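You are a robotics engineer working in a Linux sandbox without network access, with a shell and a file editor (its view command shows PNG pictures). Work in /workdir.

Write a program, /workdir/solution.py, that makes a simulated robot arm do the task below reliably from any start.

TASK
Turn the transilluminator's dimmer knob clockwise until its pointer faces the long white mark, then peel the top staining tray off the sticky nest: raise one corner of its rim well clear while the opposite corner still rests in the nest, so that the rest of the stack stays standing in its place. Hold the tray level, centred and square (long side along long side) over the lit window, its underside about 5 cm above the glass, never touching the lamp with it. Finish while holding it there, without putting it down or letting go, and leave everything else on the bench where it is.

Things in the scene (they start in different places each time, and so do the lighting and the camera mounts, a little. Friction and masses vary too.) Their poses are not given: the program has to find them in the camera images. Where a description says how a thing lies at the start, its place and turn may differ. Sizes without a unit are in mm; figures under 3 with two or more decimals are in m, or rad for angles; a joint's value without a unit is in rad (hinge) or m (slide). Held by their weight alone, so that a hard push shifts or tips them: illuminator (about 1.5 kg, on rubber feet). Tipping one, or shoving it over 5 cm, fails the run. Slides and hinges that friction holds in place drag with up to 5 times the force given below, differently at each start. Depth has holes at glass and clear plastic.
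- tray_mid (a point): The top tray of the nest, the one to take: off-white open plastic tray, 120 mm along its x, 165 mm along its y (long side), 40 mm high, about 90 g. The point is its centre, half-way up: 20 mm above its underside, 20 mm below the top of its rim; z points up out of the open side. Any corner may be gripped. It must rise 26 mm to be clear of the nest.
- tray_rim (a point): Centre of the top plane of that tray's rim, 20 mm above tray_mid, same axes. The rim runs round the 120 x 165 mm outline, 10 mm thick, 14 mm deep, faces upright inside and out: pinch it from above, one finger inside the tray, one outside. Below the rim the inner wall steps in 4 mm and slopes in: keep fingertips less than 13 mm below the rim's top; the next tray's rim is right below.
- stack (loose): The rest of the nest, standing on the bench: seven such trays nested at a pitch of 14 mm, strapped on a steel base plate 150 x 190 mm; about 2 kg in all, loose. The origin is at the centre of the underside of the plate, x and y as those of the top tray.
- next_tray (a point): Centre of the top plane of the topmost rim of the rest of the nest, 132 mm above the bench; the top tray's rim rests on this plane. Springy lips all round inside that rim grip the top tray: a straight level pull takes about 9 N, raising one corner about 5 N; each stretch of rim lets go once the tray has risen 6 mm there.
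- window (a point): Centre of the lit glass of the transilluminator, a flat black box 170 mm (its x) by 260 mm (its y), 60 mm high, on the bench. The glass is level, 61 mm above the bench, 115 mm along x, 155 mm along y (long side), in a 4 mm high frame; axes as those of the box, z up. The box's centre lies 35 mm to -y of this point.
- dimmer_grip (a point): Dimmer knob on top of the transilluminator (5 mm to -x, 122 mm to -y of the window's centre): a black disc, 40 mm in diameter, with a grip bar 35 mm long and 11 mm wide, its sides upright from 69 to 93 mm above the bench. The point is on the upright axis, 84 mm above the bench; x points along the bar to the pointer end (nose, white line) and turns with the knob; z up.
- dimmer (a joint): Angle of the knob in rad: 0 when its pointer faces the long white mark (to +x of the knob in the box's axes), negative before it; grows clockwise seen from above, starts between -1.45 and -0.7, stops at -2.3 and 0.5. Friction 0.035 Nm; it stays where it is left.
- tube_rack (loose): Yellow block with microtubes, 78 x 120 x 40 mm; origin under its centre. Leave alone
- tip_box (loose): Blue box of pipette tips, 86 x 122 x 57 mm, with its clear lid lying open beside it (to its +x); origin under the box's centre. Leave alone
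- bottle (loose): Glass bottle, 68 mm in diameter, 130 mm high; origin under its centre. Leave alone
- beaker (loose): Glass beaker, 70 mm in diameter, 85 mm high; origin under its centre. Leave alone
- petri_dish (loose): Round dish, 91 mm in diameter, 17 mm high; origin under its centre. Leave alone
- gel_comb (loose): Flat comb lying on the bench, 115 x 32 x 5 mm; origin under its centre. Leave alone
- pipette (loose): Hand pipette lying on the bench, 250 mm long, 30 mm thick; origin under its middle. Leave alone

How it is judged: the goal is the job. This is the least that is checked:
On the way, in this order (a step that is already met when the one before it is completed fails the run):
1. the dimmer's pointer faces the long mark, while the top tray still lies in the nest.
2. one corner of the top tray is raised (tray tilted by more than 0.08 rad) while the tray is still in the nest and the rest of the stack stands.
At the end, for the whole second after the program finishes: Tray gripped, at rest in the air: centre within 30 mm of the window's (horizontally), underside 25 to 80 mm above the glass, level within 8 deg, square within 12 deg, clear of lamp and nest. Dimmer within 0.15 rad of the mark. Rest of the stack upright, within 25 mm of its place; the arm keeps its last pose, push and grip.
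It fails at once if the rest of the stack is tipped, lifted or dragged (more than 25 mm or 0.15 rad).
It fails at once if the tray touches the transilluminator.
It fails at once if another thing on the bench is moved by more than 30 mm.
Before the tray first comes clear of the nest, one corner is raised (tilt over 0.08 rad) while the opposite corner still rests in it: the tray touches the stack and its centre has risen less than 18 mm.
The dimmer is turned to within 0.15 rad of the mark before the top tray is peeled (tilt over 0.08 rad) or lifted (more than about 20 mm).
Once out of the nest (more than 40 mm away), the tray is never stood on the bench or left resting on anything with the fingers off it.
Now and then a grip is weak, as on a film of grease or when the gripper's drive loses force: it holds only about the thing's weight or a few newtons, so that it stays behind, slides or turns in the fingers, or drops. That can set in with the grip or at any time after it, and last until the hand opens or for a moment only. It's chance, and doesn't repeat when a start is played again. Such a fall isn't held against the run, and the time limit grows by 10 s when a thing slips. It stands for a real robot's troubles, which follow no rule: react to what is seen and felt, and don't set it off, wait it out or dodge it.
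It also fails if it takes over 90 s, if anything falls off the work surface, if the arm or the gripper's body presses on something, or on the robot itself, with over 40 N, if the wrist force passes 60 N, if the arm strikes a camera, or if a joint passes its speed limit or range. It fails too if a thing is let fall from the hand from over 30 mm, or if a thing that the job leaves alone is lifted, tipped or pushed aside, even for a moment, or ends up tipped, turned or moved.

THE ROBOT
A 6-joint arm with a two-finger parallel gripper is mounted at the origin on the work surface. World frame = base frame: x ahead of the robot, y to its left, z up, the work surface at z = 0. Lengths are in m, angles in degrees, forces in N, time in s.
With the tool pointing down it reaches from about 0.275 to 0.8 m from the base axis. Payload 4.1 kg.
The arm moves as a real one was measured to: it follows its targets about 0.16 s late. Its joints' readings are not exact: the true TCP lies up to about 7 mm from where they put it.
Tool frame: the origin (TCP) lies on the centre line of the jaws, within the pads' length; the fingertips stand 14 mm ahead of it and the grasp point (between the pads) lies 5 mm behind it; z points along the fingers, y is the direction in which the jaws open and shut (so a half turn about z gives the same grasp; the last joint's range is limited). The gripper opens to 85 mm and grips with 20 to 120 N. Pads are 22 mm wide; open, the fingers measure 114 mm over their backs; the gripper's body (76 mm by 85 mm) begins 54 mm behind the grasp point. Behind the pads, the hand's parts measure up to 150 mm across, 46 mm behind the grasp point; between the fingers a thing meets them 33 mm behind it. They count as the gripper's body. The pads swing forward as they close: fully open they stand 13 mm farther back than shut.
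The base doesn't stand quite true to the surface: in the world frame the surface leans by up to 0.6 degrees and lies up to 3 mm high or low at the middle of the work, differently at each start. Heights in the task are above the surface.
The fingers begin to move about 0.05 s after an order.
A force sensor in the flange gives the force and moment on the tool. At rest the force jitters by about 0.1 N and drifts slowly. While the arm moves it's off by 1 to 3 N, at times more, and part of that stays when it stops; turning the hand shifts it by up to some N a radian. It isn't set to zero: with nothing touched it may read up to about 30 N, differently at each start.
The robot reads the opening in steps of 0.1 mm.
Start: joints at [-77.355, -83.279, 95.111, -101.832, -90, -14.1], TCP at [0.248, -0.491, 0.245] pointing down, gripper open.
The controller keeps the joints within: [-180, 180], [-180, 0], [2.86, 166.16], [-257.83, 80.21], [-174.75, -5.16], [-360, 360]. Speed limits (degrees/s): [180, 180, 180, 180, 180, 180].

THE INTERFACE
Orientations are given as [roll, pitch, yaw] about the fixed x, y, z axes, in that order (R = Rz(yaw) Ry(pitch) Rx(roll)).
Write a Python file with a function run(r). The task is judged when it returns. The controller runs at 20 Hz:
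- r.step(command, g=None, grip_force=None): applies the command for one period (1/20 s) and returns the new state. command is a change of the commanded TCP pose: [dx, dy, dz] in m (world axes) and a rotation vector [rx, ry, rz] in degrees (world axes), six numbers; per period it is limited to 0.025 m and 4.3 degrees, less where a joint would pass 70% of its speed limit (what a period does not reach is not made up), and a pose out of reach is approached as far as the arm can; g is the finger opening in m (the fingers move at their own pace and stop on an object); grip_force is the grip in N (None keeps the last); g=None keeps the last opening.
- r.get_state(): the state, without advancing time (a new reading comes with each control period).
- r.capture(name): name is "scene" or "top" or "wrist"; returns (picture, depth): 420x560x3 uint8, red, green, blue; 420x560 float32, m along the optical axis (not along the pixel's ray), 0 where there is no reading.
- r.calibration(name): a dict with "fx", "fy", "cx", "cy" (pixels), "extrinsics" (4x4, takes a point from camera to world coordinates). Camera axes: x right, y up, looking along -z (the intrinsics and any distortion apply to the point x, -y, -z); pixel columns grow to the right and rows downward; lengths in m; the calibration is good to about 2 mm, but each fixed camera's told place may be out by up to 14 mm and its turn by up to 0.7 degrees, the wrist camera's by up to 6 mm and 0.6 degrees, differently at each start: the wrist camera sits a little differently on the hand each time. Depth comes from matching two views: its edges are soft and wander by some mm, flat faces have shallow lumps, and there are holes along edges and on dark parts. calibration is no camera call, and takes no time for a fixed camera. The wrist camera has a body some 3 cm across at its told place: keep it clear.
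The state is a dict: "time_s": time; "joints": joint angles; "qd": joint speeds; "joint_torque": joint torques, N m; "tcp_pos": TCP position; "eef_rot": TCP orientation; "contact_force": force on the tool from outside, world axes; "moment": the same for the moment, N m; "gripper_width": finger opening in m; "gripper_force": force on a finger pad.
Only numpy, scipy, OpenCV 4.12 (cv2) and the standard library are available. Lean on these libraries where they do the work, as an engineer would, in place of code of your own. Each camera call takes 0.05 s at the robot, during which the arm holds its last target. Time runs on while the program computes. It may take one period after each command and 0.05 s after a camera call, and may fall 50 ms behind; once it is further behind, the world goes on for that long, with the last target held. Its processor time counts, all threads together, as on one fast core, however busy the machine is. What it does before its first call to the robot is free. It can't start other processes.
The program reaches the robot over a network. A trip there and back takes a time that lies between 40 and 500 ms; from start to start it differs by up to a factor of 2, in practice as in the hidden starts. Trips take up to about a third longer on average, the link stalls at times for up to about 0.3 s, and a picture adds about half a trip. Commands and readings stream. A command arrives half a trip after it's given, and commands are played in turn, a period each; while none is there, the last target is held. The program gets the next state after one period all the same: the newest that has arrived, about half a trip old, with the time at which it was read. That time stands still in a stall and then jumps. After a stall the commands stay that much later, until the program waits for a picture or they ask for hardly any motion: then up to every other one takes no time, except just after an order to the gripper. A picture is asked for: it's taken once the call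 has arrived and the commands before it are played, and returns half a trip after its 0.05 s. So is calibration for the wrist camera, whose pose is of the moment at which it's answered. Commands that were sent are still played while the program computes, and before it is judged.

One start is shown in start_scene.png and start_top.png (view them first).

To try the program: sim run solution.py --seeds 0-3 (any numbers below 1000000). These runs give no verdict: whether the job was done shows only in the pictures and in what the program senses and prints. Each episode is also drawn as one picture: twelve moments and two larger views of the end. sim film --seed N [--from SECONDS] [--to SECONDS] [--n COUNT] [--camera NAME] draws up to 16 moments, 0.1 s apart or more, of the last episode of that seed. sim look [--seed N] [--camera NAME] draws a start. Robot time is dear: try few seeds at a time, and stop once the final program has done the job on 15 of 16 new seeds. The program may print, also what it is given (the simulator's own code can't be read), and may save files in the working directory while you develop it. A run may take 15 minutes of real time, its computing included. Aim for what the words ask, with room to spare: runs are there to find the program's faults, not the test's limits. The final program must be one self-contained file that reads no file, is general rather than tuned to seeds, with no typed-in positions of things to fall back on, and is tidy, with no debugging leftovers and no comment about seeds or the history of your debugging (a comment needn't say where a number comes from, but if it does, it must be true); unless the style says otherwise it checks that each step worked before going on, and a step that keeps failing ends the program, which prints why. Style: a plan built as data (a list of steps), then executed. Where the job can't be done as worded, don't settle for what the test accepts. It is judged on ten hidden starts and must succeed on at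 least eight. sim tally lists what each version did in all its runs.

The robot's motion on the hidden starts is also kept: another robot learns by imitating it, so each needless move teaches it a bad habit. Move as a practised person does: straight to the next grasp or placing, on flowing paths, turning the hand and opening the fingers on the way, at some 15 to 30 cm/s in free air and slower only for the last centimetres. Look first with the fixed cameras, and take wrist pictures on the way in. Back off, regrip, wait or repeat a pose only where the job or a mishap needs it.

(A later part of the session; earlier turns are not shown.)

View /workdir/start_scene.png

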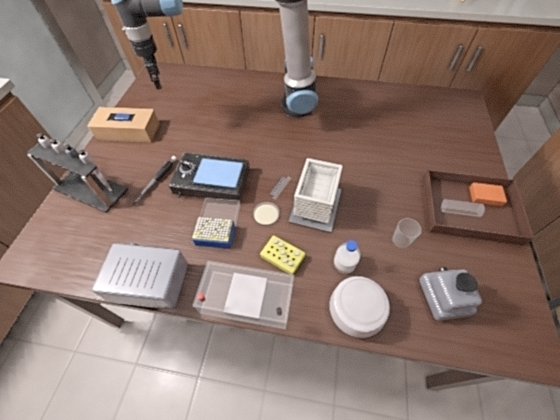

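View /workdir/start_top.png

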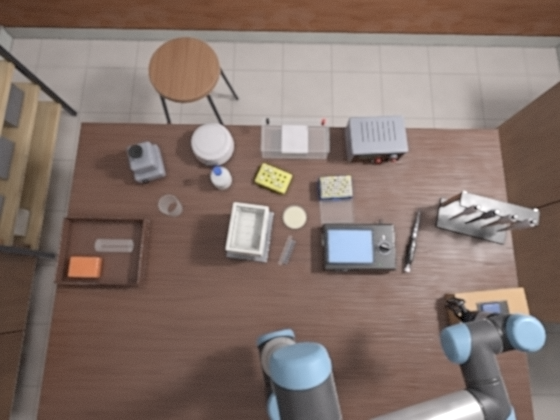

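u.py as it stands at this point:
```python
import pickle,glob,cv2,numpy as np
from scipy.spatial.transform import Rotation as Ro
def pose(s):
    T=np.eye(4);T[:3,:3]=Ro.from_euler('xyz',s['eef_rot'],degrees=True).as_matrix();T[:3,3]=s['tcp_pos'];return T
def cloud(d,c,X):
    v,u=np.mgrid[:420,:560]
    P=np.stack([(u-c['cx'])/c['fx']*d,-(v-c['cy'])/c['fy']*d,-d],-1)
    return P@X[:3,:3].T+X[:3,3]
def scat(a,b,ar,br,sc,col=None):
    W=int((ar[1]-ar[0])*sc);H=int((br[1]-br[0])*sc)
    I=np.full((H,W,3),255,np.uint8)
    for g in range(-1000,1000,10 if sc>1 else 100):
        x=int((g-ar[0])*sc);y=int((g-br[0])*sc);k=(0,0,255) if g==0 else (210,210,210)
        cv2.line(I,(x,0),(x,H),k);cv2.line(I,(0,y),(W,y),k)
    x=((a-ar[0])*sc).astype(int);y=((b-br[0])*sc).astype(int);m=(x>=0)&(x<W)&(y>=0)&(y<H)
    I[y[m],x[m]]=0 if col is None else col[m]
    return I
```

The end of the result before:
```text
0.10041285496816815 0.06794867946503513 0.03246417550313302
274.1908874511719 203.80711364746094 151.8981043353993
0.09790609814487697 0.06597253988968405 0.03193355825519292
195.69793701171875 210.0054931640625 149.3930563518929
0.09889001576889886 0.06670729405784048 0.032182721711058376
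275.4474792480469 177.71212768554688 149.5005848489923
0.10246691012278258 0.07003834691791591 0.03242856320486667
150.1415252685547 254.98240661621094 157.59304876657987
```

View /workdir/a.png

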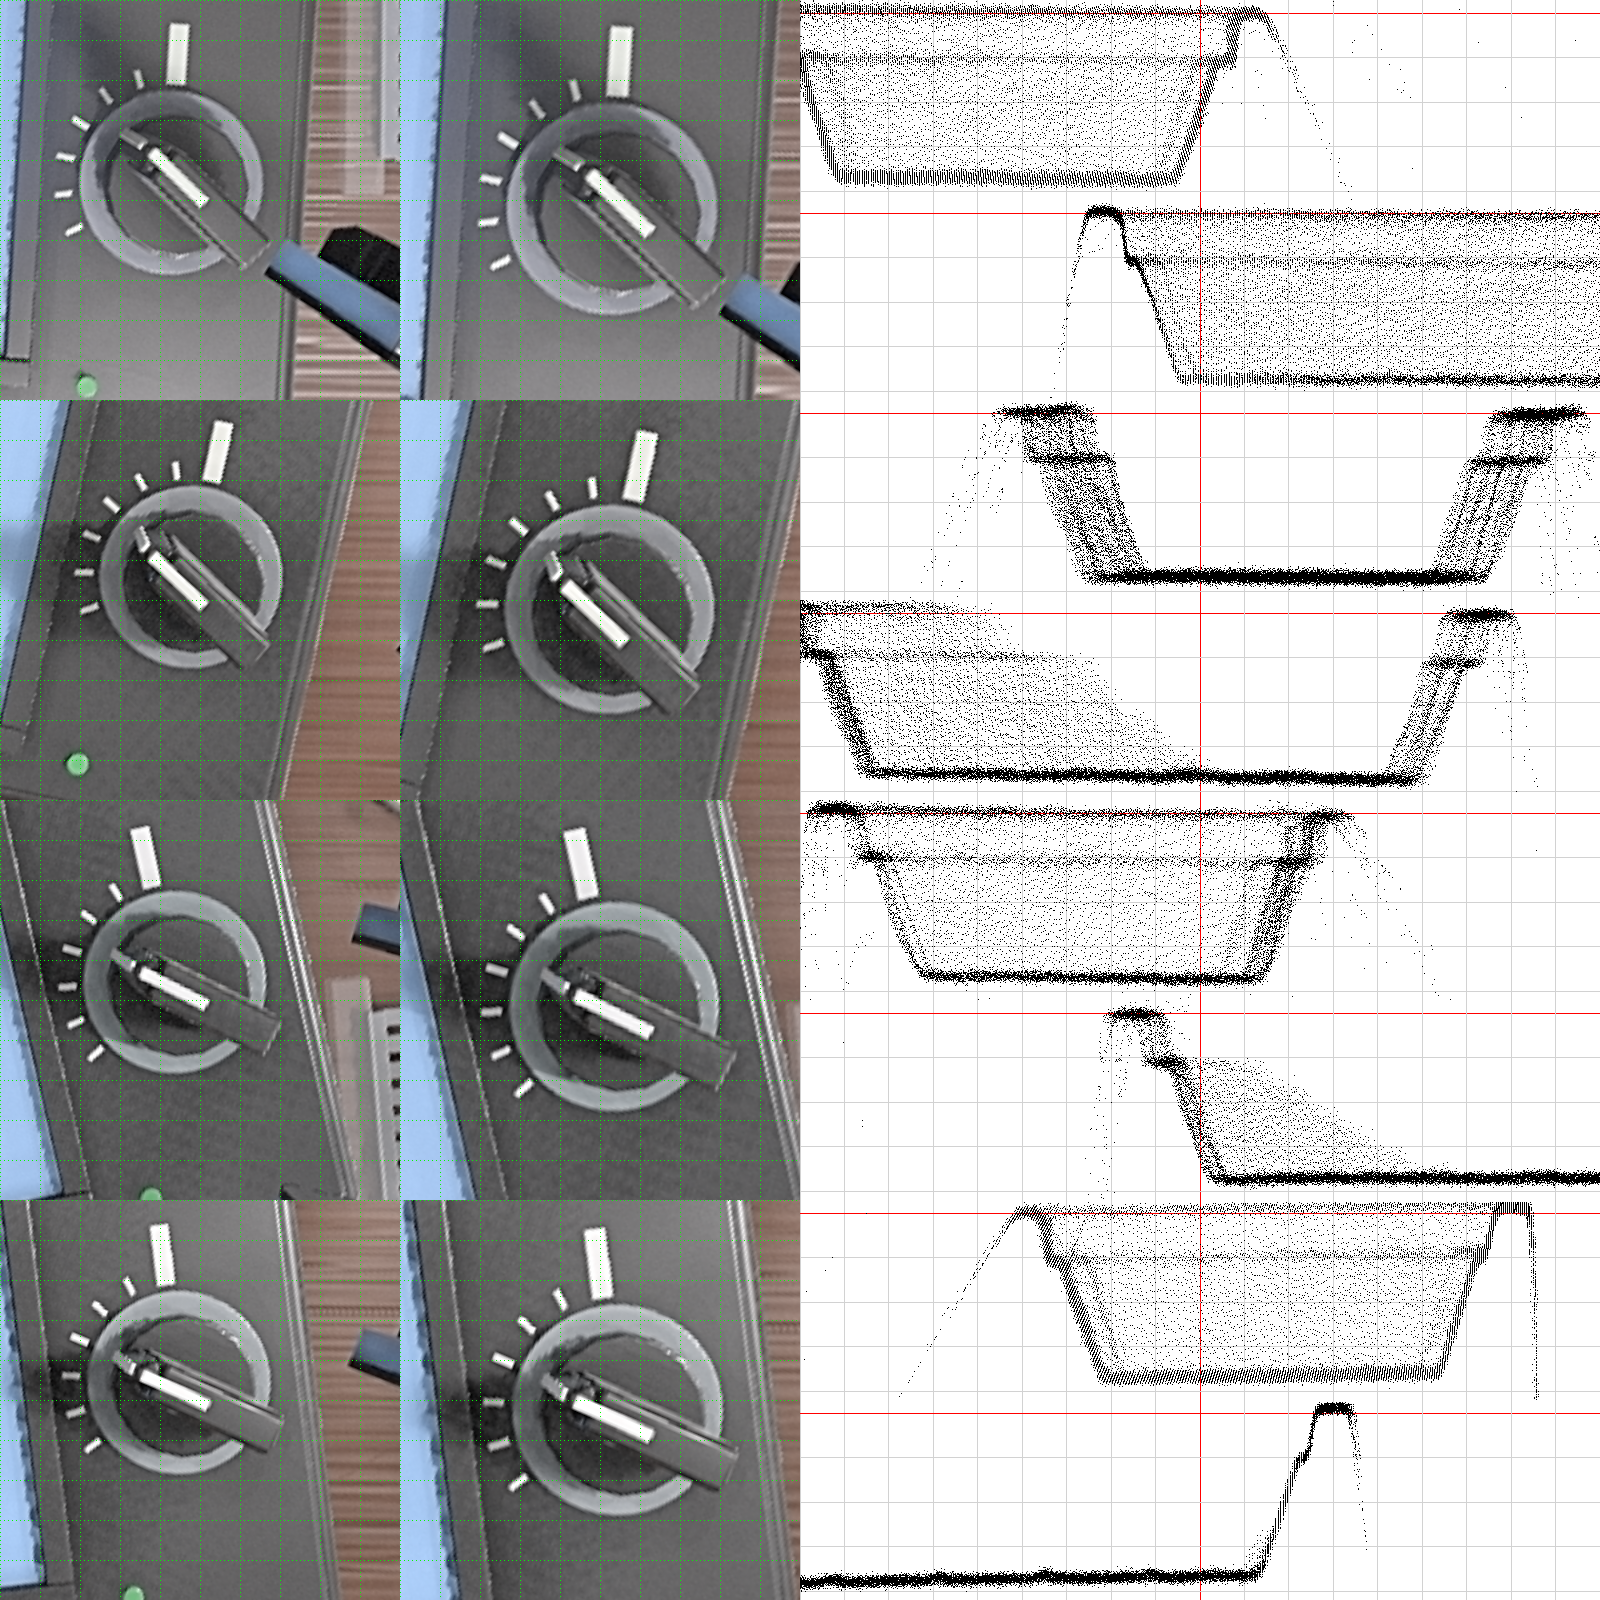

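```bash
cd /workdir; cat > solution.py <<'E'
"""Set the transilluminator's dimmer, peel the top tray off the nest, hold it over the window.

The top camera finds the lamp and the nest; the wrist camera, first calibrated against
the fingers it sees, measures them closely and checks the results. The job is the list
PLAN at the end of the file. Lengths are in m, angles in rad, poses are 4x4 matrices.
"""
from collections import Counter, namedtuple

import cv2
import numpy as np
from scipy.optimize import least_squares
from scipy.spatial.transform import Rotation

cv2.setNumThreads(1)

# Robot
PERIOD = 0.05
SPEED, ACCEL = 0.28, 0.8                # of the TCP in free air
TURN_SPEED, TURN_ACCEL = 1.2, 4.0
TIP = 0.014                             # fingertips ahead of the TCP, jaws nearly shut
OPEN_TIP_EDGE = 0.0                     # where the open pads' outline ends along tool z
PAD_HALF_WIDTH, PAD_EDGE_LENGTH = 0.011, 0.0343
OPENING = 0.036                         # jaws on the way to the bar or the rim
EASY_REACH = (0.33, 0.72)

# Lamp; its frame lies at the centre of the glass
GLASS_HEIGHT = 0.061
WINDOW_HALF = np.array([0.0575, 0.0775])
KNOB_XY = np.array([-0.005, -0.122])
BAR_TOP, BAR_WIDTH = 0.032, 0.011
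BAR_GRIP_DEPTH = 0.018                  # fingertips below the bar's top
TYPICAL_TURN = 1.07                     # middle of the range in which the knob starts
KNOB_TOLERANCE = 0.06
KNOB_FORCE = 60

# Tray; its frame lies at the centre of the rim's top plane
TRAY_HALF = np.array([0.060, 0.0825])
TRAY_HEIGHT, RIM_WIDTH, RIM_DEPTH = 0.040, 0.010, 0.014
NEST_HEIGHT = 0.146
# Visible cross-section: (distance inwards from the outline, height)
TRAY_SECTION = np.array([[0, -14], [0, 0], [10, 0], [10, -10.5], [14, -10.5],
                         [23, -37], [70, -37]]) / 1000
GRIP_FROM_CORNER = 0.030
RIM_GRIP_DEPTH = 0.010                  # fingertips below the rim's top
TRAY_FORCE = 100
PEEL_ANGLE = 0.15
LIFT = 0.055
HOLD_GAP = 0.050


class StepFailed(Exception):
    """A step did not have its effect; the message says what was seen or felt."""


def require(condition, reason):
    if not condition:
        raise StepFailed(reason)


# ---------------------------------------------------------------- geometry

def pose(position=(0, 0, 0), rotvec=(0, 0, 0)):
    matrix = np.eye(4)
    matrix[:3, :3] = Rotation.from_rotvec(rotvec).as_matrix()
    matrix[:3, 3] = position
    return matrix


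def level(position, yaw):
    return pose(position, (0, 0, yaw))


def hand_down(position, yaw):
    return level(position, yaw) @ pose(rotvec=(np.pi, 0, 0))


def raised(frame, height):
    return pose((0, 0, height)) @ frame


def apply(frame, points):
    return np.asarray(points) @ frame[:3, :3].T + frame[:3, 3]


def inverse(frame):
    return np.linalg.inv(frame)


def yaw_of(frame):
    return np.arctan2(frame[1, 0], frame[0, 0])


def tilt_of(frame):
    return np.arccos(np.clip(frame[2, 2], -1, 1))


def wrap(angle, period=2 * np.pi):
    return (angle + period / 2) % period - period / 2


def turn_between(start, end):
    return Rotation.from_matrix(end[:3, :3] @ start[:3, :3].T).as_rotvec()


def inset(points, half_size):
    """How far points lie inside a rectangle centred on the origin."""
    return np.min(half_size - np.abs(points[..., :2]), axis=-1)


def thinned(points, count):
    return points[::max(1, len(points) // count)]


def bounding_rectangle(points):
    """Centre, yaw of the short side and (short, long) size of points seen from above."""
    centre, size, degrees = cv2.minAreaRect((points[:, :2] * 1000).astype(np.float32))
    yaw = np.radians(degrees) + (np.pi / 2 if size[0] > size[1] else 0)
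    return np.array(centre) / 1000, yaw, np.sort(size) / 1000


def blobs(mask, min_pixels):
    """The connected parts of a mask, largest first."""
    _, labels, stats, _ = cv2.connectedComponentsWithStats(mask.astype(np.uint8))
    areas = stats[1:, cv2.CC_STAT_AREA]
    return [labels == i + 1 for i in np.argsort(-areas) if areas[i] >= min_pixels]


# ---------------------------------------------------------------- seeing

class View:
    """A picture and its depth, placed in the frame in which the camera's pose is given."""

    def __init__(self, picture, depth, lens, camera):
        self.picture, self.depth, self.lens, self.camera = picture, depth, lens, camera
        self.hsv = cv2.cvtColor(picture, cv2.COLOR_RGB2HSV)
        rows, columns = np.indices(depth.shape, dtype=np.float32)
        rays = np.dstack([(columns - lens["cx"]) / lens["fx"], (lens["cy"] - rows) / lens["fy"],
                          -np.ones_like(rows)]).astype(np.float32)
        self.rays = cv2.transform(rays, camera[:3, :3])
        self.points = self.rays * depth[..., None] + camera[:3, 3].astype(np.float32)
        self.valid = (depth > 0) & (np.abs(depth - cv2.medianBlur(depth, 3)) < 0.01)

    def on_plane(self, mask, height):
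        """Where the rays of the masked pixels meet a level plane."""
        rays, eye = self.rays[mask], self.camera[:3, 3]
        return eye + rays * ((height - eye[2]) / rays[:, 2:])

    def sample(self, image, points, interpolation=cv2.INTER_LINEAR):
        """An image of this view, read at a two-dimensional grid of points."""
        x, y, z = np.moveaxis(apply(inverse(self.camera), points), -1, 0)
        columns = self.lens["cx"] - self.lens["fx"] * x / z
        rows = self.lens["cy"] + self.lens["fy"] * y / z
        return cv2.remap(image, columns.astype(np.float32), rows.astype(np.float32), interpolation)

    def lit_blue(self):
        return cv2.inRange(self.hsv, (92, 30, 130), (125, 170, 255)) > 0

    def pale(self):
        return (self.hsv[..., 1] < 60) & (self.hsv[..., 2] > 60)


def mount_error(view):
    """How far the wide-open pads appear from their true place; the view is in the tool frame."""
    near = view.points[view.valid & (view.depth < 0.18)]
    near = near[(near[:, 2] > -0.028) & (near[:, 2] < -0.012)]
    along = np.arange(-0.050, 0.016, 0.0001)
    flanks, faces, outlines, contrast = [], [], [], 0
    for side in (-1, 1):
        pad = near[near[:, 1] * side > 0.025]
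        require(len(pad) > 100, "the wrist camera does not see the fingers")
        flank = np.median(pad[pad[:, 0] > np.percentile(pad[:, 0], 90) - 0.0012, 0])
        outward = side * pad[np.abs(pad[:, 0] - flank + 0.009) < 0.006, 1]
        face = side * np.median(outward[outward < np.percentile(outward, 10) + 0.0012])
        across = face + side * np.linspace(0.0015, 0.005, 8)
        strip = np.stack(np.broadcast_arrays(flank, across[:, None], along), axis=-1)
        beyond = view.sample(view.depth, strip, cv2.INTER_NEAREST) > 0.19
        outlines.append(along[np.argmax((beyond.mean(axis=0) > 0.5) & (along > -0.015))])
        colours = view.sample(view.picture.astype(np.float32), strip)
        change = np.abs(np.roll(colours, 3, axis=1) - np.roll(colours, -3, axis=1))
        contrast = contrast + np.sqrt(change.mean(axis=(0, 2)))
        flanks.append(flank)
        faces.append(face)
    # Depth places the tips roughly; the colour edges at both ends of the pads place them well.
    score = contrast + np.interp(along - PAD_EDGE_LENGTH, along, contrast)
    score[np.abs(along - np.mean(outlines) + 0.0015) > 0.003] = 0
    error = np.array([np.mean(flanks) - PAD_HALF_WIDTH, np.mean(faces),
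                      along[np.argmax(score)] - OPEN_TIP_EDGE])
    require(np.abs(error).max() < 0.012, "the fingers do not look as they should")
    return error


def heights_above_bench(view):
    """Height of each pixel over the plane fitted to the bench; NaN out of the arm's reach."""
    x, y, z = np.moveaxis(view.points, -1, 0)
    usable = view.valid & (x > 0.15) & (np.hypot(x, y) < 0.9)
    points = thinned(view.points[usable & (np.abs(z) < 0.04)], 4000).astype(float)
    terms = np.c_[points[:, :2], np.ones(len(points))]
    plane = np.array([0, 0, np.median(points[:, 2])])
    for band in (0.02, 0.01, 0.006, 0.005):
        close = np.abs(terms @ plane - points[:, 2]) < band
        plane = np.linalg.lstsq(terms[close], points[close, 2], rcond=None)[0]
    return np.where(usable, z - plane[0] * x - plane[1] * y - plane[2], np.nan)


def find_lamp(view, heights):
    """Rough pose of the lamp: a lit window in a box that goes on at the knob's end."""
    at_glass = np.abs(heights - GLASS_HEIGHT) < 0.015
    for blob in blobs(at_glass & view.lit_blue(), 300):
        glass = view.on_plane(blob, np.median(view.points[blob][:, 2]))
        centre, yaw, size = bounding_rectangle(glass)
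        if np.abs(size - 2 * WINDOW_HALF).max() < 0.03:
            tops = view.points[at_glass]
            ways = [level((*centre, GLASS_HEIGHT), yaw + half) for half in (0, np.pi)]
            return max(ways, key=lambda lamp: np.sum(
                inset(apply(inverse(lamp), tops)[:, :2] - KNOB_XY, (0.07, 0.025)) > 0))
    raise StepFailed("the lit window is not to be seen")


def find_nest(view, heights):
    """Rough pose of the top tray: a pale, hollow rectangle at the nest's height."""
    found = []
    for blob in blobs((heights > 0.09) & (heights < NEST_HEIGHT + 0.02), 400):
        centre, yaw, size = bounding_rectangle(view.points[blob])
        if np.abs(size - 2 * TRAY_HALF).max() < 0.05 and view.pale()[blob].mean() > 0.5:
            points = np.c_[view.points[blob][:, :2], heights[blob]]
            tray, misfit = fit_tray(points, level((*centre, NEST_HEIGHT), yaw), (0.005,))
            found.append((np.median(misfit), level((*tray[:2, 3], NEST_HEIGHT), yaw_of(tray))))
    require(found, "the nest of trays is not to be seen")
    return min(found, key=lambda entry: entry[0])[1]


def distance_to_tray(points):
    """Signed distance of points, in the tray's frame, from its visible surface."""
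    starts, runs = TRAY_SECTION[:-1], np.diff(TRAY_SECTION, axis=0)
    inward = inset(points, TRAY_HALF)[:, None] - starts[:, 0]
    upward = points[:, 2:] - starts[:, 1]
    share = np.clip((inward * runs[:, 0] + upward * runs[:, 1]) / np.sum(runs ** 2, axis=1), 0, 1)
    gaps = np.hypot(inward - share * runs[:, 0], upward - share * runs[:, 1])
    nearest = np.arange(len(points)), gaps.argmin(axis=1)
    return gaps[nearest] * np.sign((upward * runs[:, 0] - inward * runs[:, 1])[nearest])


def fit_tray(points, guess, scales=(0.008, 0.001)):
    """Pose of the tray that best explains the points, and each point's distance from it."""
    local = apply(inverse(guess), thinned(points, 600))

    def residuals(change):
        return distance_to_tray(Rotation.from_rotvec(change[3:]).apply(local - change[:3], inverse=True))

    change = np.zeros(6)
    for scale in scales:
        change = least_squares(residuals, change, loss="cauchy", f_scale=scale,
                               x_scale=[0.02] * 3 + [0.3] * 3, ftol=1e-3, max_nfev=20).x
    return guess @ pose(change[:3], change[3:]), np.abs(residuals(change))


def measure_tray(view, hand, guess):
    """Pose of the tray near a guess, from a wrist view; None if no tray is there."""
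    points = view.points[::3, ::3][(view.valid & view.pale())[::3, ::3]]
    x, y, z = apply(inverse(hand), points).T
    points = points[(z > TIP + 0.004) | (np.abs(x) > np.where(z > -0.03, 0.022, 0.05))]
    local = apply(inverse(guess), points)
    points = points[(inset(local, TRAY_HALF) > -0.03) & (np.abs(local[:, 2] + 0.015) < 0.045)]
    if len(points) < 600:
        return None
    tray, misfit = fit_tray(points, guess)
    return tray if np.mean(misfit < 0.002) > 0.7 else None


def measure_lamp(view, guess):
    """Pose of the lamp, from the height of its glass and the edges of its window."""
    local = apply(inverse(guess), view.points[::2, ::2])
    around = (inset(local, WINDOW_HALF) > -0.04) & (np.abs(local[..., 2]) < 0.02)
    blue = cv2.morphologyEx(view.lit_blue().astype(np.uint8), cv2.MORPH_OPEN, np.ones((5, 5))) > 0
    glass = max(blobs(blue, 3000), key=lambda blob: np.sum(blob[::2, ::2] & around), default=None)
    require(glass is not None, "the wrist camera does not see the window")
    height = np.median(view.points[glass & view.valid][:, 2])
    border = glass & (cv2.erode(glass.astype(np.uint8), np.ones((3, 3))) == 0)
    edge = thinned(view.on_plane(border, height), 400)

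    def residuals(place):
        return inset(apply(inverse(level((*place[:2], height), place[2])), edge), WINDOW_HALF)

    place = np.array([*guess[:2, 3], yaw_of(guess)])
    for scale in (0.01, 0.001):
        place = least_squares(residuals, place, loss="cauchy", f_scale=scale,
                              x_scale=[0.02, 0.02, 0.3], ftol=1e-4).x
    require(np.mean(np.abs(residuals(place)) < 0.003) > 0.6, "the window's edges do not fit")
    return level((*place[:2], height), place[2])


def measure_knob(view, lamp):
    """Pose of the top of the knob's bar, x along the white pointer line."""
    axis = apply(lamp, (*KNOB_XY, BAR_TOP))
    offset = view.points - axis.astype(np.float32)
    near = np.hypot(offset[..., 0], offset[..., 1]) < 0.024
    bar = view.valid & near & (np.abs(offset[..., 2]) < 0.003)
    bar = cv2.morphologyEx(bar.astype(np.uint8), cv2.MORPH_CLOSE, np.ones((5, 5))) > 0
    require(bar.sum() > 200, "the knob's bar is not to be seen")
    brightness = view.picture.min(axis=2)
    threshold = np.mean(np.percentile(brightness[bar], (40, 97)))
    lines = []
    for blob in blobs(bar & (brightness > threshold), 40):
        line = view.on_plane(blob, axis[2])[:, :2]
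        spreads, directions = np.linalg.eigh(np.cov(line.T))
        width, length = np.sqrt(12 * np.abs(spreads))
        middle = line.mean(axis=0)
        if 0.0015 < width < 0.006 and 0.011 < length < 0.026:
            pointer = directions[:, 1] * np.sign(directions[:, 1] @ (middle - axis[:2]))
            lines.append((middle + pointer * (pointer @ (axis[:2] - middle)), pointer))
    require(lines, "the knob's pointer line is not to be seen")
    centre, pointer = min(lines, key=lambda line: np.linalg.norm(line[0] - axis[:2]))
    return level((*centre, axis[2]), np.arctan2(pointer[1], pointer[0]))


# ---------------------------------------------------------------- moving

def progress(distance, angle, speed=SPEED, turn_speed=TURN_SPEED):
    """Share of a move done after each period: smooth ramps around a steady cruise."""
    cruise = max(distance / speed, angle / turn_speed, PERIOD)
    ramp = np.pi / 2 * max(distance / ACCEL, angle / TURN_ACCEL) / cruise
    if ramp > cruise:
        ramp = cruise = np.sqrt(ramp * cruise)
    window = np.sin(np.pi * (np.arange(max(3, round(ramp / PERIOD))) + 0.5) / max(3, round(ramp / PERIOD)))
    rates = np.convolve(np.ones(int(np.ceil(cruise / PERIOD))), window)
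    return np.cumsum(rates) / rates.sum()


# A straight move to a pose; it sets off when the leg before it has done the share `after`.
Leg = namedtuple("Leg", "goal speed after", defaults=(SPEED, 1.0))


def flowing_path(start, legs):
    """Poses, one a period, along legs that overlap so that the corners are rounded."""
    moves, begin, previous, shares = [], 0, start, None
    for leg in legs:
        if shares is not None:
            begin += min(int(np.searchsorted(shares, leg.after)) + 1, len(shares))
        shift, turn = leg.goal[:3, 3] - previous[:3, 3], turn_between(previous, leg.goal)
        shares = progress(np.linalg.norm(shift), np.linalg.norm(turn), leg.speed)
        moves.append((begin, shares, shift, turn))
        previous = leg.goal
    for tick in range(max(begin + len(shares) for begin, shares, _, _ in moves)):
        frame = start.copy()
        for begin, shares, shift, turn in moves:
            share = np.interp(tick - begin, np.arange(len(shares)), shares, left=0)
            frame[:3, :3] = Rotation.from_rotvec(share * turn).as_matrix() @ frame[:3, :3]
            frame[:3, 3] += share * shift
        yield frame


class Arm:
    """The robot, commanded in absolute poses."""

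    def __init__(self, robot):
        self.robot = robot
        self.state = robot.get_state()
        self.target = self.hand()
        self.lens = self.mount = None

    def hand(self):
        turn = Rotation.from_euler("xyz", self.state["eef_rot"], degrees=True)
        return pose(self.state["tcp_pos"], turn.as_rotvec())

    def width(self):
        return self.state["gripper_width"]

    def send(self, target, opening=None, force=None):
        command = np.r_[target[:3, 3] - self.target[:3, 3], np.degrees(turn_between(self.target, target))]
        self.state = self.robot.step(command, opening, force)
        self.target = target

    def follow(self, path, opening=None, max_force=20, watch=None):
        """Play a path. On a hard contact, stop a little short of it and fail."""
        unloaded = np.array(self.state["contact_force"])
        trail = [self.target]
        for frame in path:
            self.send(frame, opening)
            opening = None
            trail.append(frame)
            load = np.linalg.norm(self.state["contact_force"] - unloaded)
            if load > max_force:
                for back in trail[-2:-12:-1]:
                    self.send(back)
                raise StepFailed(f"the hand met {load:.0f} N")
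            if watch:
                watch()

    def move(self, *legs, **options):
        self.follow(flowing_path(self.target, legs), **options)

    def settle(self, within=0.0005):
        """Let the arm catch up with its target."""
        for _ in range(30):
            hand = self.hand()
            if (np.linalg.norm(hand[:3, 3] - self.target[:3, 3]) < within
                    and np.linalg.norm(turn_between(hand, self.target)) < 8 * within):
                return
            self.send(self.target)

    def grip(self, force):
        """Close the jaws until they stop on something; returns the opening."""
        self.send(self.target, 0.0, force)
        widths = [self.width()]
        for _ in range(40):
            time = self.state["time_s"]
            self.send(self.target)
            if self.state["time_s"] > time:
                widths.append(self.width())
            if widths[-1] < OPENING - 0.01 and len(widths) > 2 and np.ptp(widths[-3:]) < 0.0004:
                break
        return self.width()

    def release(self):
        self.send(self.target, OPENING)
        for _ in range(30):
            if self.width() > OPENING - 0.008:
                break
            self.send(self.target)

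    def calibrate_wrist(self):
        picture, depth = self.robot.capture("wrist")
        self.lens = self.robot.calibration("wrist")
        told = inverse(self.hand()) @ np.asarray(self.lens["extrinsics"])
        self.mount = pose(-mount_error(View(picture, depth, self.lens, told))) @ told

    def wrist_view(self):
        picture, depth = self.robot.capture("wrist")
        self.state = self.robot.get_state()
        return View(picture, depth, self.lens, self.hand() @ self.mount)

    def fixed_view(self, name):
        lens = self.robot.calibration(name)
        return View(*self.robot.capture(name), lens, np.asarray(lens["extrinsics"]))


# ---------------------------------------------------------------- the steps

class Job:
    """The arm and what is known of the scene."""

    def __init__(self, robot):
        self.arm = Arm(robot)
        self.lamp = self.knob = self.tray = None
        self.side = None        # +1 or -1: the short side, along the tray's y, that is gripped
        self.held = None        # pose of the gripped tray in the tool frame

    def turn_left_to_do(self):
        return wrap(yaw_of(self.knob) - yaw_of(self.lamp))

    def rim_grasp(self):
        """Pose of the TCP in the tray's frame: astride a short side, next to its -x corner."""
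        return hand_down((GRIP_FROM_CORNER - TRAY_HALF[0], self.side * (TRAY_HALF[1] - RIM_WIDTH / 2),
                          TIP - RIM_GRIP_DEPTH), 0)

    def hold_pose(self, tray):
        """Where a tray is to be held: over the window, by the lesser turn."""
        yaw = yaw_of(tray) + wrap(yaw_of(self.lamp) - yaw_of(tray), np.pi)
        return level(self.lamp[:3, 3] + (0, 0, HOLD_GAP + TRAY_HEIGHT), yaw)

    def carry_tray(self, *legs):
        """Move the gripped tray along legs given as poses of the tray."""
        self.arm.move(*(leg._replace(goal=leg.goal @ inverse(self.held)) for leg in legs),
                      watch=self.feel_rim)

    def feel_rim(self):
        require(self.arm.width() > RIM_WIDTH / 2, "the tray has slipped out of the fingers")

    def see_held_tray(self):
        """Measure how the tray sits in the fingers; returns its pose."""
        view, hand = self.arm.wrist_view(), self.arm.hand()
        tray = measure_tray(view, hand, hand @ self.held)
        require(tray is not None, "the tray is not in the fingers as it was")
        self.held = inverse(hand) @ tray
        return self.arm.target @ self.held


def survey(job):
    view = job.arm.fixed_view("top")
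    heights = heights_above_bench(view)
    job.lamp, job.tray = find_lamp(view, heights), find_nest(view, heights)
    job.arm.calibrate_wrist()


def look_at_knob(job):
    over = hand_down(apply(job.lamp, (*KNOB_XY, 0.125)), yaw_of(job.lamp) + TYPICAL_TURN)
    job.arm.move(Leg(over @ pose((-0.015, 0, 0))), opening=OPENING)
    job.arm.settle()
    view = job.arm.wrist_view()
    job.lamp = measure_lamp(view, job.lamp)
    job.knob = measure_knob(view, job.lamp)


def reach_knob(job):
    grasp = hand_down(job.knob[:3, 3] + (0, 0, TIP - BAR_GRIP_DEPTH), yaw_of(job.knob))
    job.arm.move(Leg(raised(grasp, 0.05)), Leg(grasp, 0.12, after=0.5), max_force=12)


def turn_knob(job):
    arm = job.arm
    width = arm.grip(KNOB_FORCE)
    if abs(width - BAR_WIDTH) < 0.005:
        arm.move(Leg(hand_down(arm.target[:3, 3], yaw_of(job.lamp))), max_force=30)
        arm.settle(0.002)
    arm.release()
    job.knob = measure_knob(arm.wrist_view(), job.lamp)
    require(abs(job.turn_left_to_do()) < KNOB_TOLERANCE,
            f"the pointer is {job.turn_left_to_do():.2f} rad from the mark")


def realign_with_knob(job):
    job.arm.release()
    job.arm.move(Leg(hand_down((*job.knob[:2, 3], job.arm.target[2, 3]), yaw_of(job.knob))))


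def choose_corner(job):
    """Take the corner that costs the least travel and turning and is well within reach."""
    def cost(option):
        tray, job.side = option
        stops = [job.arm.target, tray @ job.rim_grasp(), job.hold_pose(tray) @ job.rim_grasp()]
        effort = sum(np.linalg.norm(b[:3, 3] - a[:3, 3]) + 0.3 * np.linalg.norm(turn_between(a, b))
                     for a, b in zip(stops, stops[1:]))
        radii = np.array([np.hypot(*stop[:2, 3]) for stop in stops[1:]])
        strain = np.abs(radii - np.clip(radii, *EASY_REACH)).sum()
        return effort + 20 * strain + 0.3 * (job.side < 0)      # the camera sees more of side +1

    job.tray, job.side = min(((job.tray @ level((0, 0, 0), half), side)
                              for half in (0, np.pi) for side in (1, -1)), key=cost)


def look_at_tray(job):
    arm = job.arm
    over = raised(job.tray @ job.rim_grasp(), 0.07)
    climb = max(over[2, 3] - arm.target[2, 3], 0)
    arm.move(Leg(raised(arm.target, climb)), Leg(over, after=0.45), opening=OPENING)
    arm.settle()
    tray = measure_tray(arm.wrist_view(), arm.hand(), job.tray)
    require(tray is not None, "the wrist camera does not find the tray")
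    job.tray = tray


def grip_rim(job):
    arm = job.arm
    grasp = job.tray @ job.rim_grasp()
    arm.move(Leg(raised(grasp, 0.035)), Leg(grasp, 0.1, after=0.5), max_force=10)
    width = arm.grip(TRAY_FORCE)
    require(abs(width - RIM_WIDTH) < 0.003, f"the jaws closed to {width * 1000:.1f} mm, not on the rim")
    job.held = inverse(arm.target) @ job.tray


def peel(job):
    """Hinge the tray up about the corner opposite the fingers, then draw it out level."""
    corner = np.array([TRAY_HALF[0], -job.side * TRAY_HALF[1], -RIM_DEPTH])
    hinge = np.cross((0, 0, 1), corner) / np.linalg.norm(corner[:2])
    shares = progress(PEEL_ANGLE * 2 * np.linalg.norm(TRAY_HALF), PEEL_ANGLE, speed=0.04)
    job.arm.follow((job.tray @ pose(corner, hinge * PEEL_ANGLE * share) @ pose(-corner) @ inverse(job.held)
                    for share in shares), watch=job.feel_rim)
    job.see_held_tray()


def lift_out(job):
    job.carry_tray(Leg(raised(job.tray, LIFT), 0.1))
    job.see_held_tray()


def carry_to_window(job):
    tray = job.arm.target @ job.held
    hold = job.hold_pose(tray)
    job.carry_tray(Leg(raised(hold, tray[2, 3] - hold[2, 3])), Leg(hold, 0.15, after=0.85))


def check_hold(job):
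    job.arm.settle(0.002)
    tray = job.see_held_tray()
    error = inverse(job.hold_pose(tray)) @ tray
    require(np.linalg.norm(error[:3, 3]) < 0.008 and np.linalg.norm(turn_between(np.eye(4), error)) < 0.05,
            "the tray is not level and centred over the window")


# ---------------------------------------------------------------- the plan

# After a failure, `remedy` is run and the plan goes on at the step `resume` (None: the same).
Step = namedtuple("Step", "action remedy resume", defaults=(None, None))
MAX_FAILURES = 3

PLAN = [
    Step(survey),
    Step(look_at_knob),
    Step(reach_knob, resume=look_at_knob),
    Step(turn_knob, remedy=realign_with_knob),
    Step(choose_corner),
    Step(look_at_tray),
    Step(grip_rim),
    Step(peel),
    Step(lift_out),
    Step(carry_to_window),
    Step(check_hold),
]


def run(r):
    job, failures, index = Job(r), Counter(), 0
    actions = [step.action for step in PLAN]
    while index < len(PLAN):
        step = PLAN[index]
        try:
            step.action(job)
            index += 1
        except StepFailed as failure:
            name = step.action.__name__
            print(f"{name} failed: {failure}")
            failures[name] += 1
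            if failures[name] > MAX_FAILURES or index > 5:
                print(f"Giving up: {name} keeps failing.")
                return
            if step.remedy:
                step.remedy(job)
            index = actions.index(step.resume or step.action)
    print("Done: the dimmer is set and the tray is held over the window.")
E
cat > t.py <<'E'
from u import *
import solution as S,time
np.set_printoptions(precision=4,suppress=True)
def show(T): return (T[:3,3]*1000).round(1),Ro.from_matrix(T[:3,:3]).as_euler('xyz',degrees=True).round(2)
for f in sorted(glob.glob('d/[pq]*.pkl')):
    o=pickle.load(open(f,'rb'));t=time.process_time()
    im,d,c=o['top'];v=S.View(im,d,c,c['extrinsics']);H=S.heights_above_bench(v);L=S.find_lamp(v,H);N=S.find_nest(v,H)
    im,d,c=o['wrist'];X=np.linalg.inv(pose(o['s']))@c['extrinsics'];e=S.mount_error(S.View(im,d,c,X));X=S.pose(-e)@X
    print(f,show(L),show(N),e*1000,round(time.process_time()-t,3))
    if 'k1' in o:
        for n in('k1','k2'):
            t=time.process_time();im,d,s=o[n];v=S.View(im,d,c,pose(s)@X)
            if n=='k1':L=S.measure_lamp(v,L);print('  lamp',show(L),S.apply(L,(*S.KNOB_XY,0))*1000)
            print('  knob',show(S.measure_knob(v,L)),round(time.process_time()-t,3))
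        for n in('t1','t2'):
            t=time.process_time();im,d,s=o[n];v=S.View(im,d,c,pose(s)@X);T=S.measure_tray(v,pose(s),N)
            print('  tray',T is not None and show(T),round(time.process_time()-t,3))
E
OMP_NUM_THREADS=1 python3 t.py
```

```text
d/p0_870.pkl (array([445.7, 325. ,  61. ]), array([  0.  ,   0.  , -11.75])) (array([ 492.6, -324. ,  146. ]), array([ 0.  ,  0.  , 67.13])) [ 1.5274 -0.2145 -6.5   ] 0.064
d/p1_868.pkl (array([423.2, 277.2,  61. ]), array([ 0.  ,  0.  , -3.15])) (array([620.3, -37.6, 146. ]), array([  0.  ,   0.  , 104.94])) [-1.7839 -4.4949 -4.    ] 0.058
d/p2_869.pkl (array([519.1, 235.6,  61. ]), array([ 0.  ,  0.  , 13.62])) (array([ 466.9, -241.1,  146. ]), array([  0.  ,   0.  , 127.81])) [-3.2117  0.1836 -3.4   ] 0.052
d/p3_867.pkl (array([ 599.7, -192.5,   61. ]), array([0.  , 0.  , 7.18])) (array([455.4, 349.4, 146. ]), array([0.  , 0.  , 1.34])) [-2.2318  1.3729 -5.4   ] 0.049
d/p4_1423.pkl (array([480.7, 269.6,  61. ]), array([ 0.  ,  0.  , 13.78])) (array([ 419.6, -164.1,  146. ]), array([ 0.  ,  0.  , 17.55])) [ 1.5089 -0.5458  1.6   ] 0.049
d/p5_1426.pkl (array([590.5, 247.8,  61. ]), array([  0. ,   0. , -16.3])) (array([ 417.9, -258.6,  146. ]), array([  0.  ,   0.  , 165.65])) [ 4.7302  0.7094 -0.4   ] 0.052
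d/q_0.423.pkl (array([423.2, 277.2,  61. ]), array([ 0.  ,  0.  , -3.15])) (array([620.3, -37.6, 146. ]), array([  0.  ,   0.  , 104.94])) [-1.7321 -4.5913 -3.7   ] 0.061
  lamp (array([439.1, 255.4,  63.9]), array([ 0.  ,  0.  , -3.71])) [426.1714 134.0059  63.9437]
  knob (array([426.1, 134.1,  95.9]), array([ 0.  ,  0.  , 45.54])) 0.044
  knob (array([425.4, 134.8,  95.9]), array([ 0.  ,  0.  , 45.24])) 0.023
  tray (array([631.6, -60.7, 147.9]), array([ -0.21,   0.57, 104.33])) 0.035
  tray (array([631.8, -60.1, 147.8]), array([ -0.4 ,   0.37, 104.27])) 0.033
d/q_0.446.pkl (array([445.7, 325. ,  61. ]), array([  0.  ,   0.  , -11.75])) (array([ 492.6, -324. ,  146. ]), array([ 0.  ,  0.  , 67.13])) [ 1.5541 -0.1605 -6.3   ] 0.052
  lamp (array([450.7, 334.3,  60. ]), array([  0.  ,   0.  , -12.53])) [419.3238 216.258   60.001 ]
  knob (array([419.1, 216.5,  92. ]), array([ 0.  ,  0.  , 45.75])) 0.039
  knob (array([419. , 216.6,  92. ]), array([ 0.  ,  0.  , 44.62])) 0.022
  tray (array([ 491.9, -318.7,  143.2]), array([-0.69,  0.62, 67.78])) 0.032
  tray (array([ 492. , -318.1,  142.9]), array([-0.66,  0.41, 67.68])) 0.031
d/q_0.519.pkl (array([519.1, 235.6,  61. ]), array([ 0.  ,  0.  , 13.62])) (array([ 466.9, -241.1,  146. ]), array([  0.  ,   0.  , 127.81])) [-3.0891  0.1391 -3.1   ] 0.059
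  lamp (array([515. , 233.1,  63.2]), array([ 0.  ,  0.  , 12.43])) [536.4099 112.9116  63.2372]
  knob (array([536.1, 113.1,  95.2]), array([ 0.  ,  0.  , 63.24])) 0.039
  knob (array([534.8, 113.8,  95.2]), array([ 0.  ,  0.  , 62.25])) 0.021
  tray (array([ 458.3, -249.9,  146.4]), array([  0.08,   0.8 , 126.03])) 0.031
  tray (array([ 458.6, -248.7,  146.1]), array([ -0.01,   0.69, 125.99])) 0.032
d/q_0.600.pkl (array([ 599.7, -192.5,   61. ]), array([0.  , 0.  , 7.18])) (array([455.4, 349.4, 146. ]), array([0.  , 0.  , 1.34])) [-2.3557  1.3418 -5.4   ] 0.052
  lamp (array([ 596.2, -193.5,   64.5]), array([0.  , 0.  , 6.52])) [ 605.0695 -315.2987   64.4588]
  knob (array([ 606.2, -315.8,   96.5]), array([ 0.  ,  0.  , 65.58])) 0.04
  knob (array([ 605.8, -315.7,   96.5]), array([ 0. ,  0. , 63.2])) 0.022
  tray (array([446.9, 346.3, 152. ]), array([ 1.04, -0.82,  0.56])) 0.032
  tray (array([446.4, 346.7, 151.9]), array([ 0.99, -0.76,  0.75])) 0.031
```

```bash
cd /workdir; mkdir -p L; cat > dev.py <<'E'
import sys,pickle,types,numpy as np
from scipy.spatial.transform import Rotation as Ro
S=types.ModuleType('S');sys.modules['S']=S;exec(compile(open('/workdir/solution.py').read(),'solution.py','exec'),S.__dict__)
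def show(T): return None if T is None else ((T[:3,3]*1000).round(1).tolist(),Ro.from_matrix(T[:3,:3]).as_euler('xyz',degrees=True).round(1).tolist())
class W:
    def __init__(s,r): s.r=r;s.log=[];s.pics=[];s.tag='';s.job=None
    def step(s,c,g=None,f=None):
        st=s.r.step(c,g,f);s.log.append((s.tag,np.array(c),g,st));return st
    def get_state(s): return s.r.get_state()
    def calibration(s,n): return s.r.calibration(n)
    def capture(s,n):
        p=s.r.capture(n);s.pics.append((s.tag,n,p,s.r.get_state()));return p
def run(r,hook=None):
    w=W(r);codes={st.action.__code__ for st in S.PLAN}
    def wrapf(f):
        def g(job):
            w.tag=f.__name__;w.job=job;n=len(w.log);f0=job.arm.state['contact_force']
            try: return f(job)
            finally:
                F=[np.linalg.norm(l[3]['contact_force']-f0) for l in w.log[n:]] or [0]
                x=''
                if 'knob' in f.__name__ and job.knob is not None: x='err %.3f'%job.turn_left_to_do()
                elif job.held is not None: x='held '+str(show(job.held))
                elif 'tray' in f.__name__ or 'survey' in f.__name__: x=str(show(job.tray))+str(show(job.lamp))
                print('%5.1f %-16s F%.1f w%.1f'%(job.arm.state['time_s'],f.__name__,max(F),job.arm.width()*1000),x)
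        g.__name__=f.__name__;return g
    m={}
    def M(f):
        if not callable(f): return f
        if f not in m: m[f]=wrapf(f)
        return m[f]
    S.PLAN[:]=[S.Step(*[M(x) for x in st]) for st in S.PLAN]
    for f,g in m.items(): setattr(S,f.__name__,g)
    if hook: hook(S,w)
    try: S.run(w)
    finally:
        j=w.job;name='/workdir/L/%03d_%03d.pkl'%(j.lamp[0,3]*1000,abs(j.lamp[1,3])*1000);print(name)
        pickle.dump(dict(log=w.log,pics=w.pics,lens=j.arm.lens,mount=j.arm.mount,lamp=j.lamp,tray=j.tray,held=j.held),open(name,'wb'))
E
cat > touch.py <<'E'
exec(open('/workdir/dev.py').read().replace('def run(','def run0('))
def hook(S,w):
    def touch(job):
        a=job.arm;g=job.tray@job.rim_grasp();g0=S.raised(g,S.RIM_GRIP_DEPTH+.005)
        a.move(S.Leg(g0),opening=0.0);a.settle(.0001)
        for i in range(10):a.send(a.target)
        f0=a.state['contact_force'][2];top=g[2,3]+S.RIM_GRIP_DEPTH
        for i in range(90):
            a.send(S.raised(a.target,-.0001));f=a.state['contact_force'][2]-f0
            if f>1.5: print('gap %.2f f %.1f'%((a.state['tcp_pos'][2]-top)*1000,f))
            if f>6:break
        a.move(S.Leg(g0))
    S.PLAN[:]=[S.PLAN[0],S.PLAN[4],S.PLAN[5],S.Step(touch)]
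def run(r): run0(r,hook)
E
sim run touch.py --seeds 0,3,5 2>&1 | tail -60; sim run dev.py --seeds 0-1
```

```text
seed 0: ran (10.1 s)
  peaks (forces smoothed over 0.04 s; joint_speed as a share of its limit): {'wrist_N': 10.89, 'joint_speed': 0.27}
  printed:
      0.0 survey           F0.0 w85.4 ([455.4, 349.4, 146.0], [0.0, 0.0, 1.3])([599.7, -192.5, 61.0], [0.0, 0.0, 7.2])
      0.0 choose_corner    F0.0 w85.4 
      5.2 look_at_tray     F10.1 w36.0 ([446.8, 346.3, 152.0], [1.0, -0.9, 0.7])([599.7, -192.5, 61.0], [0.0, 0.0, 7.2])
    gap 2.92 f 1.6
    gap 2.87 f 2.6
    gap 2.86 f 3.8
    gap 2.84 f 4.9
    gap 2.81 f 5.6
    gap 2.80 f 7.0
    Done: the dimmer is set and the tray is held over the window.
    /workdir/L/599_192.pkl
seed 3: ran (7.62 s)
  peaks (forces smoothed over 0.04 s; joint_speed as a share of its limit): {'wrist_N': 9.6, 'joint_speed': 0.36}
  printed:
      0.0 survey           F0.0 w85.4 ([492.6, -324.0, 146.0], [0.0, 0.0, 67.1])([445.7, 325.0, 61.0], [0.0, 0.0, -11.8])
      0.0 choose_corner    F0.0 w85.4 
      2.9 look_at_tray     F2.7 w36.0 ([494.3, -315.9, 143.1], [1.3, -0.4, -112.4])([445.7, 325.0, 61.0], [0.0, 0.0, -11.8])
    gap 2.92 f 2.4
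    gap 2.90 f 3.3
    gap 2.88 f 4.3
    gap 2.85 f 5.6
    gap 2.83 f 6.4
    Done: the dimmer is set and the tray is held over the window.
    /workdir/L/445_324.pkl
seed 5: ran (7.67 s, 0.05 s of it while the program computed)
  peaks (forces smoothed over 0.04 s; joint_speed as a share of its limit): {'wrist_N': 13.19, 'joint_speed': 0.18}
  printed:
      0.0 survey           F0.0 w85.4 ([417.9, -258.6, 146.0], [0.0, 0.0, 165.6])([590.5, 247.8, 61.0], [0.0, 0.0, -16.3])
      0.0 choose_corner    F0.0 w85.4 
      3.0 look_at_tray     F3.5 w36.0 ([422.3, -265.0, 144.9], [-0.2, -0.4, -14.1])([590.5, 247.8, 61.0], [0.0, 0.0, -16.3])
    gap 3.14 f 3.0
    gap 3.12 f 4.8
    gap 3.10 f 6.5
    Done: the dimmer is set and the tray is held over the window.
    /workdir/L/590_247.pkl
seed 0 drawn, picture: /workdir/pics/film_13_0.png
seed 3 drawn, picture: /workdir/pics/film_13_3.png
seed 5 drawn, picture: /workdir/pics/film_13_5.png
3 run
seed 0: ran (14.35 s)
  peaks (forces smoothed over 0.04 s; joint_speed as a share of its limit): {'wrist_N': 10.88, 'joint_speed': 0.36}
  printed:
      0.0 survey           F0.0 w85.4 ([455.4, 349.4, 146.0], [0.0, 0.0, 1.3])([599.7, -192.5, 61.0], [0.0, 0.0, 7.2])
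      3.6 look_at_knob     F16.8 w36.0 err 1.030
      4.5 reach_knob       F1.4 w36.0 err 1.030
      7.2 turn_knob        F9.9 w36.0 err -0.034
      7.2 choose_corner    F0.0 w36.0 
     11.6 look_at_tray     F2.2 w36.0 ([446.9, 346.2, 152.1], [1.0, -0.7, 0.6])([596.3, -193.7, 64.4], [0.0, 0.0, 6.5])
     12.9 grip_rim         F12.8 w7.0 
    grip_rim failed: the jaws closed to 7.0 mm, not on the rim
    Giving up: grip_rim keeps failing.
    /workdir/L/596_193.pkl
seed 1: ran (12.36 s, 0.05 s of it while the program computed)
  peaks (forces smoothed over 0.04 s; joint_speed as a share of its limit): {'wrist_N': 19.22, 'joint_speed': 0.36}
  printed:
      0.0 survey           F0.0 w85.4 ([620.3, -37.6, 146.0], [0.0, 0.0, 104.9])([423.2, 277.2, 61.0], [0.0, 0.0, -3.1])
      3.9 look_at_knob     F11.6 w36.0 err 0.861
      4.8 reach_knob       F2.3 w36.0 err 0.861
      7.1 turn_knob        F19.2 w36.0 err 0.010
      7.1 choose_corner    F0.0 w36.0 
      9.7 look_at_tray     F8.1 w36.0 ([631.5, -60.7, 147.7], [0.2, -0.6, -75.7])([439.1, 255.4, 63.5], [0.0, 0.0, -3.7])
     11.0 grip_rim         F7.9 w7.0 
    grip_rim failed: the jaws closed to 7.0 mm, not on the rim
    Giving up: grip_rim keeps failing.
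    /workdir/L/439_255.pkl
seed 0 drawn, picture: /workdir/pics/film_15_0.png
seed 1 drawn, picture: /workdir/pics/film_15_1.png
2 run
```

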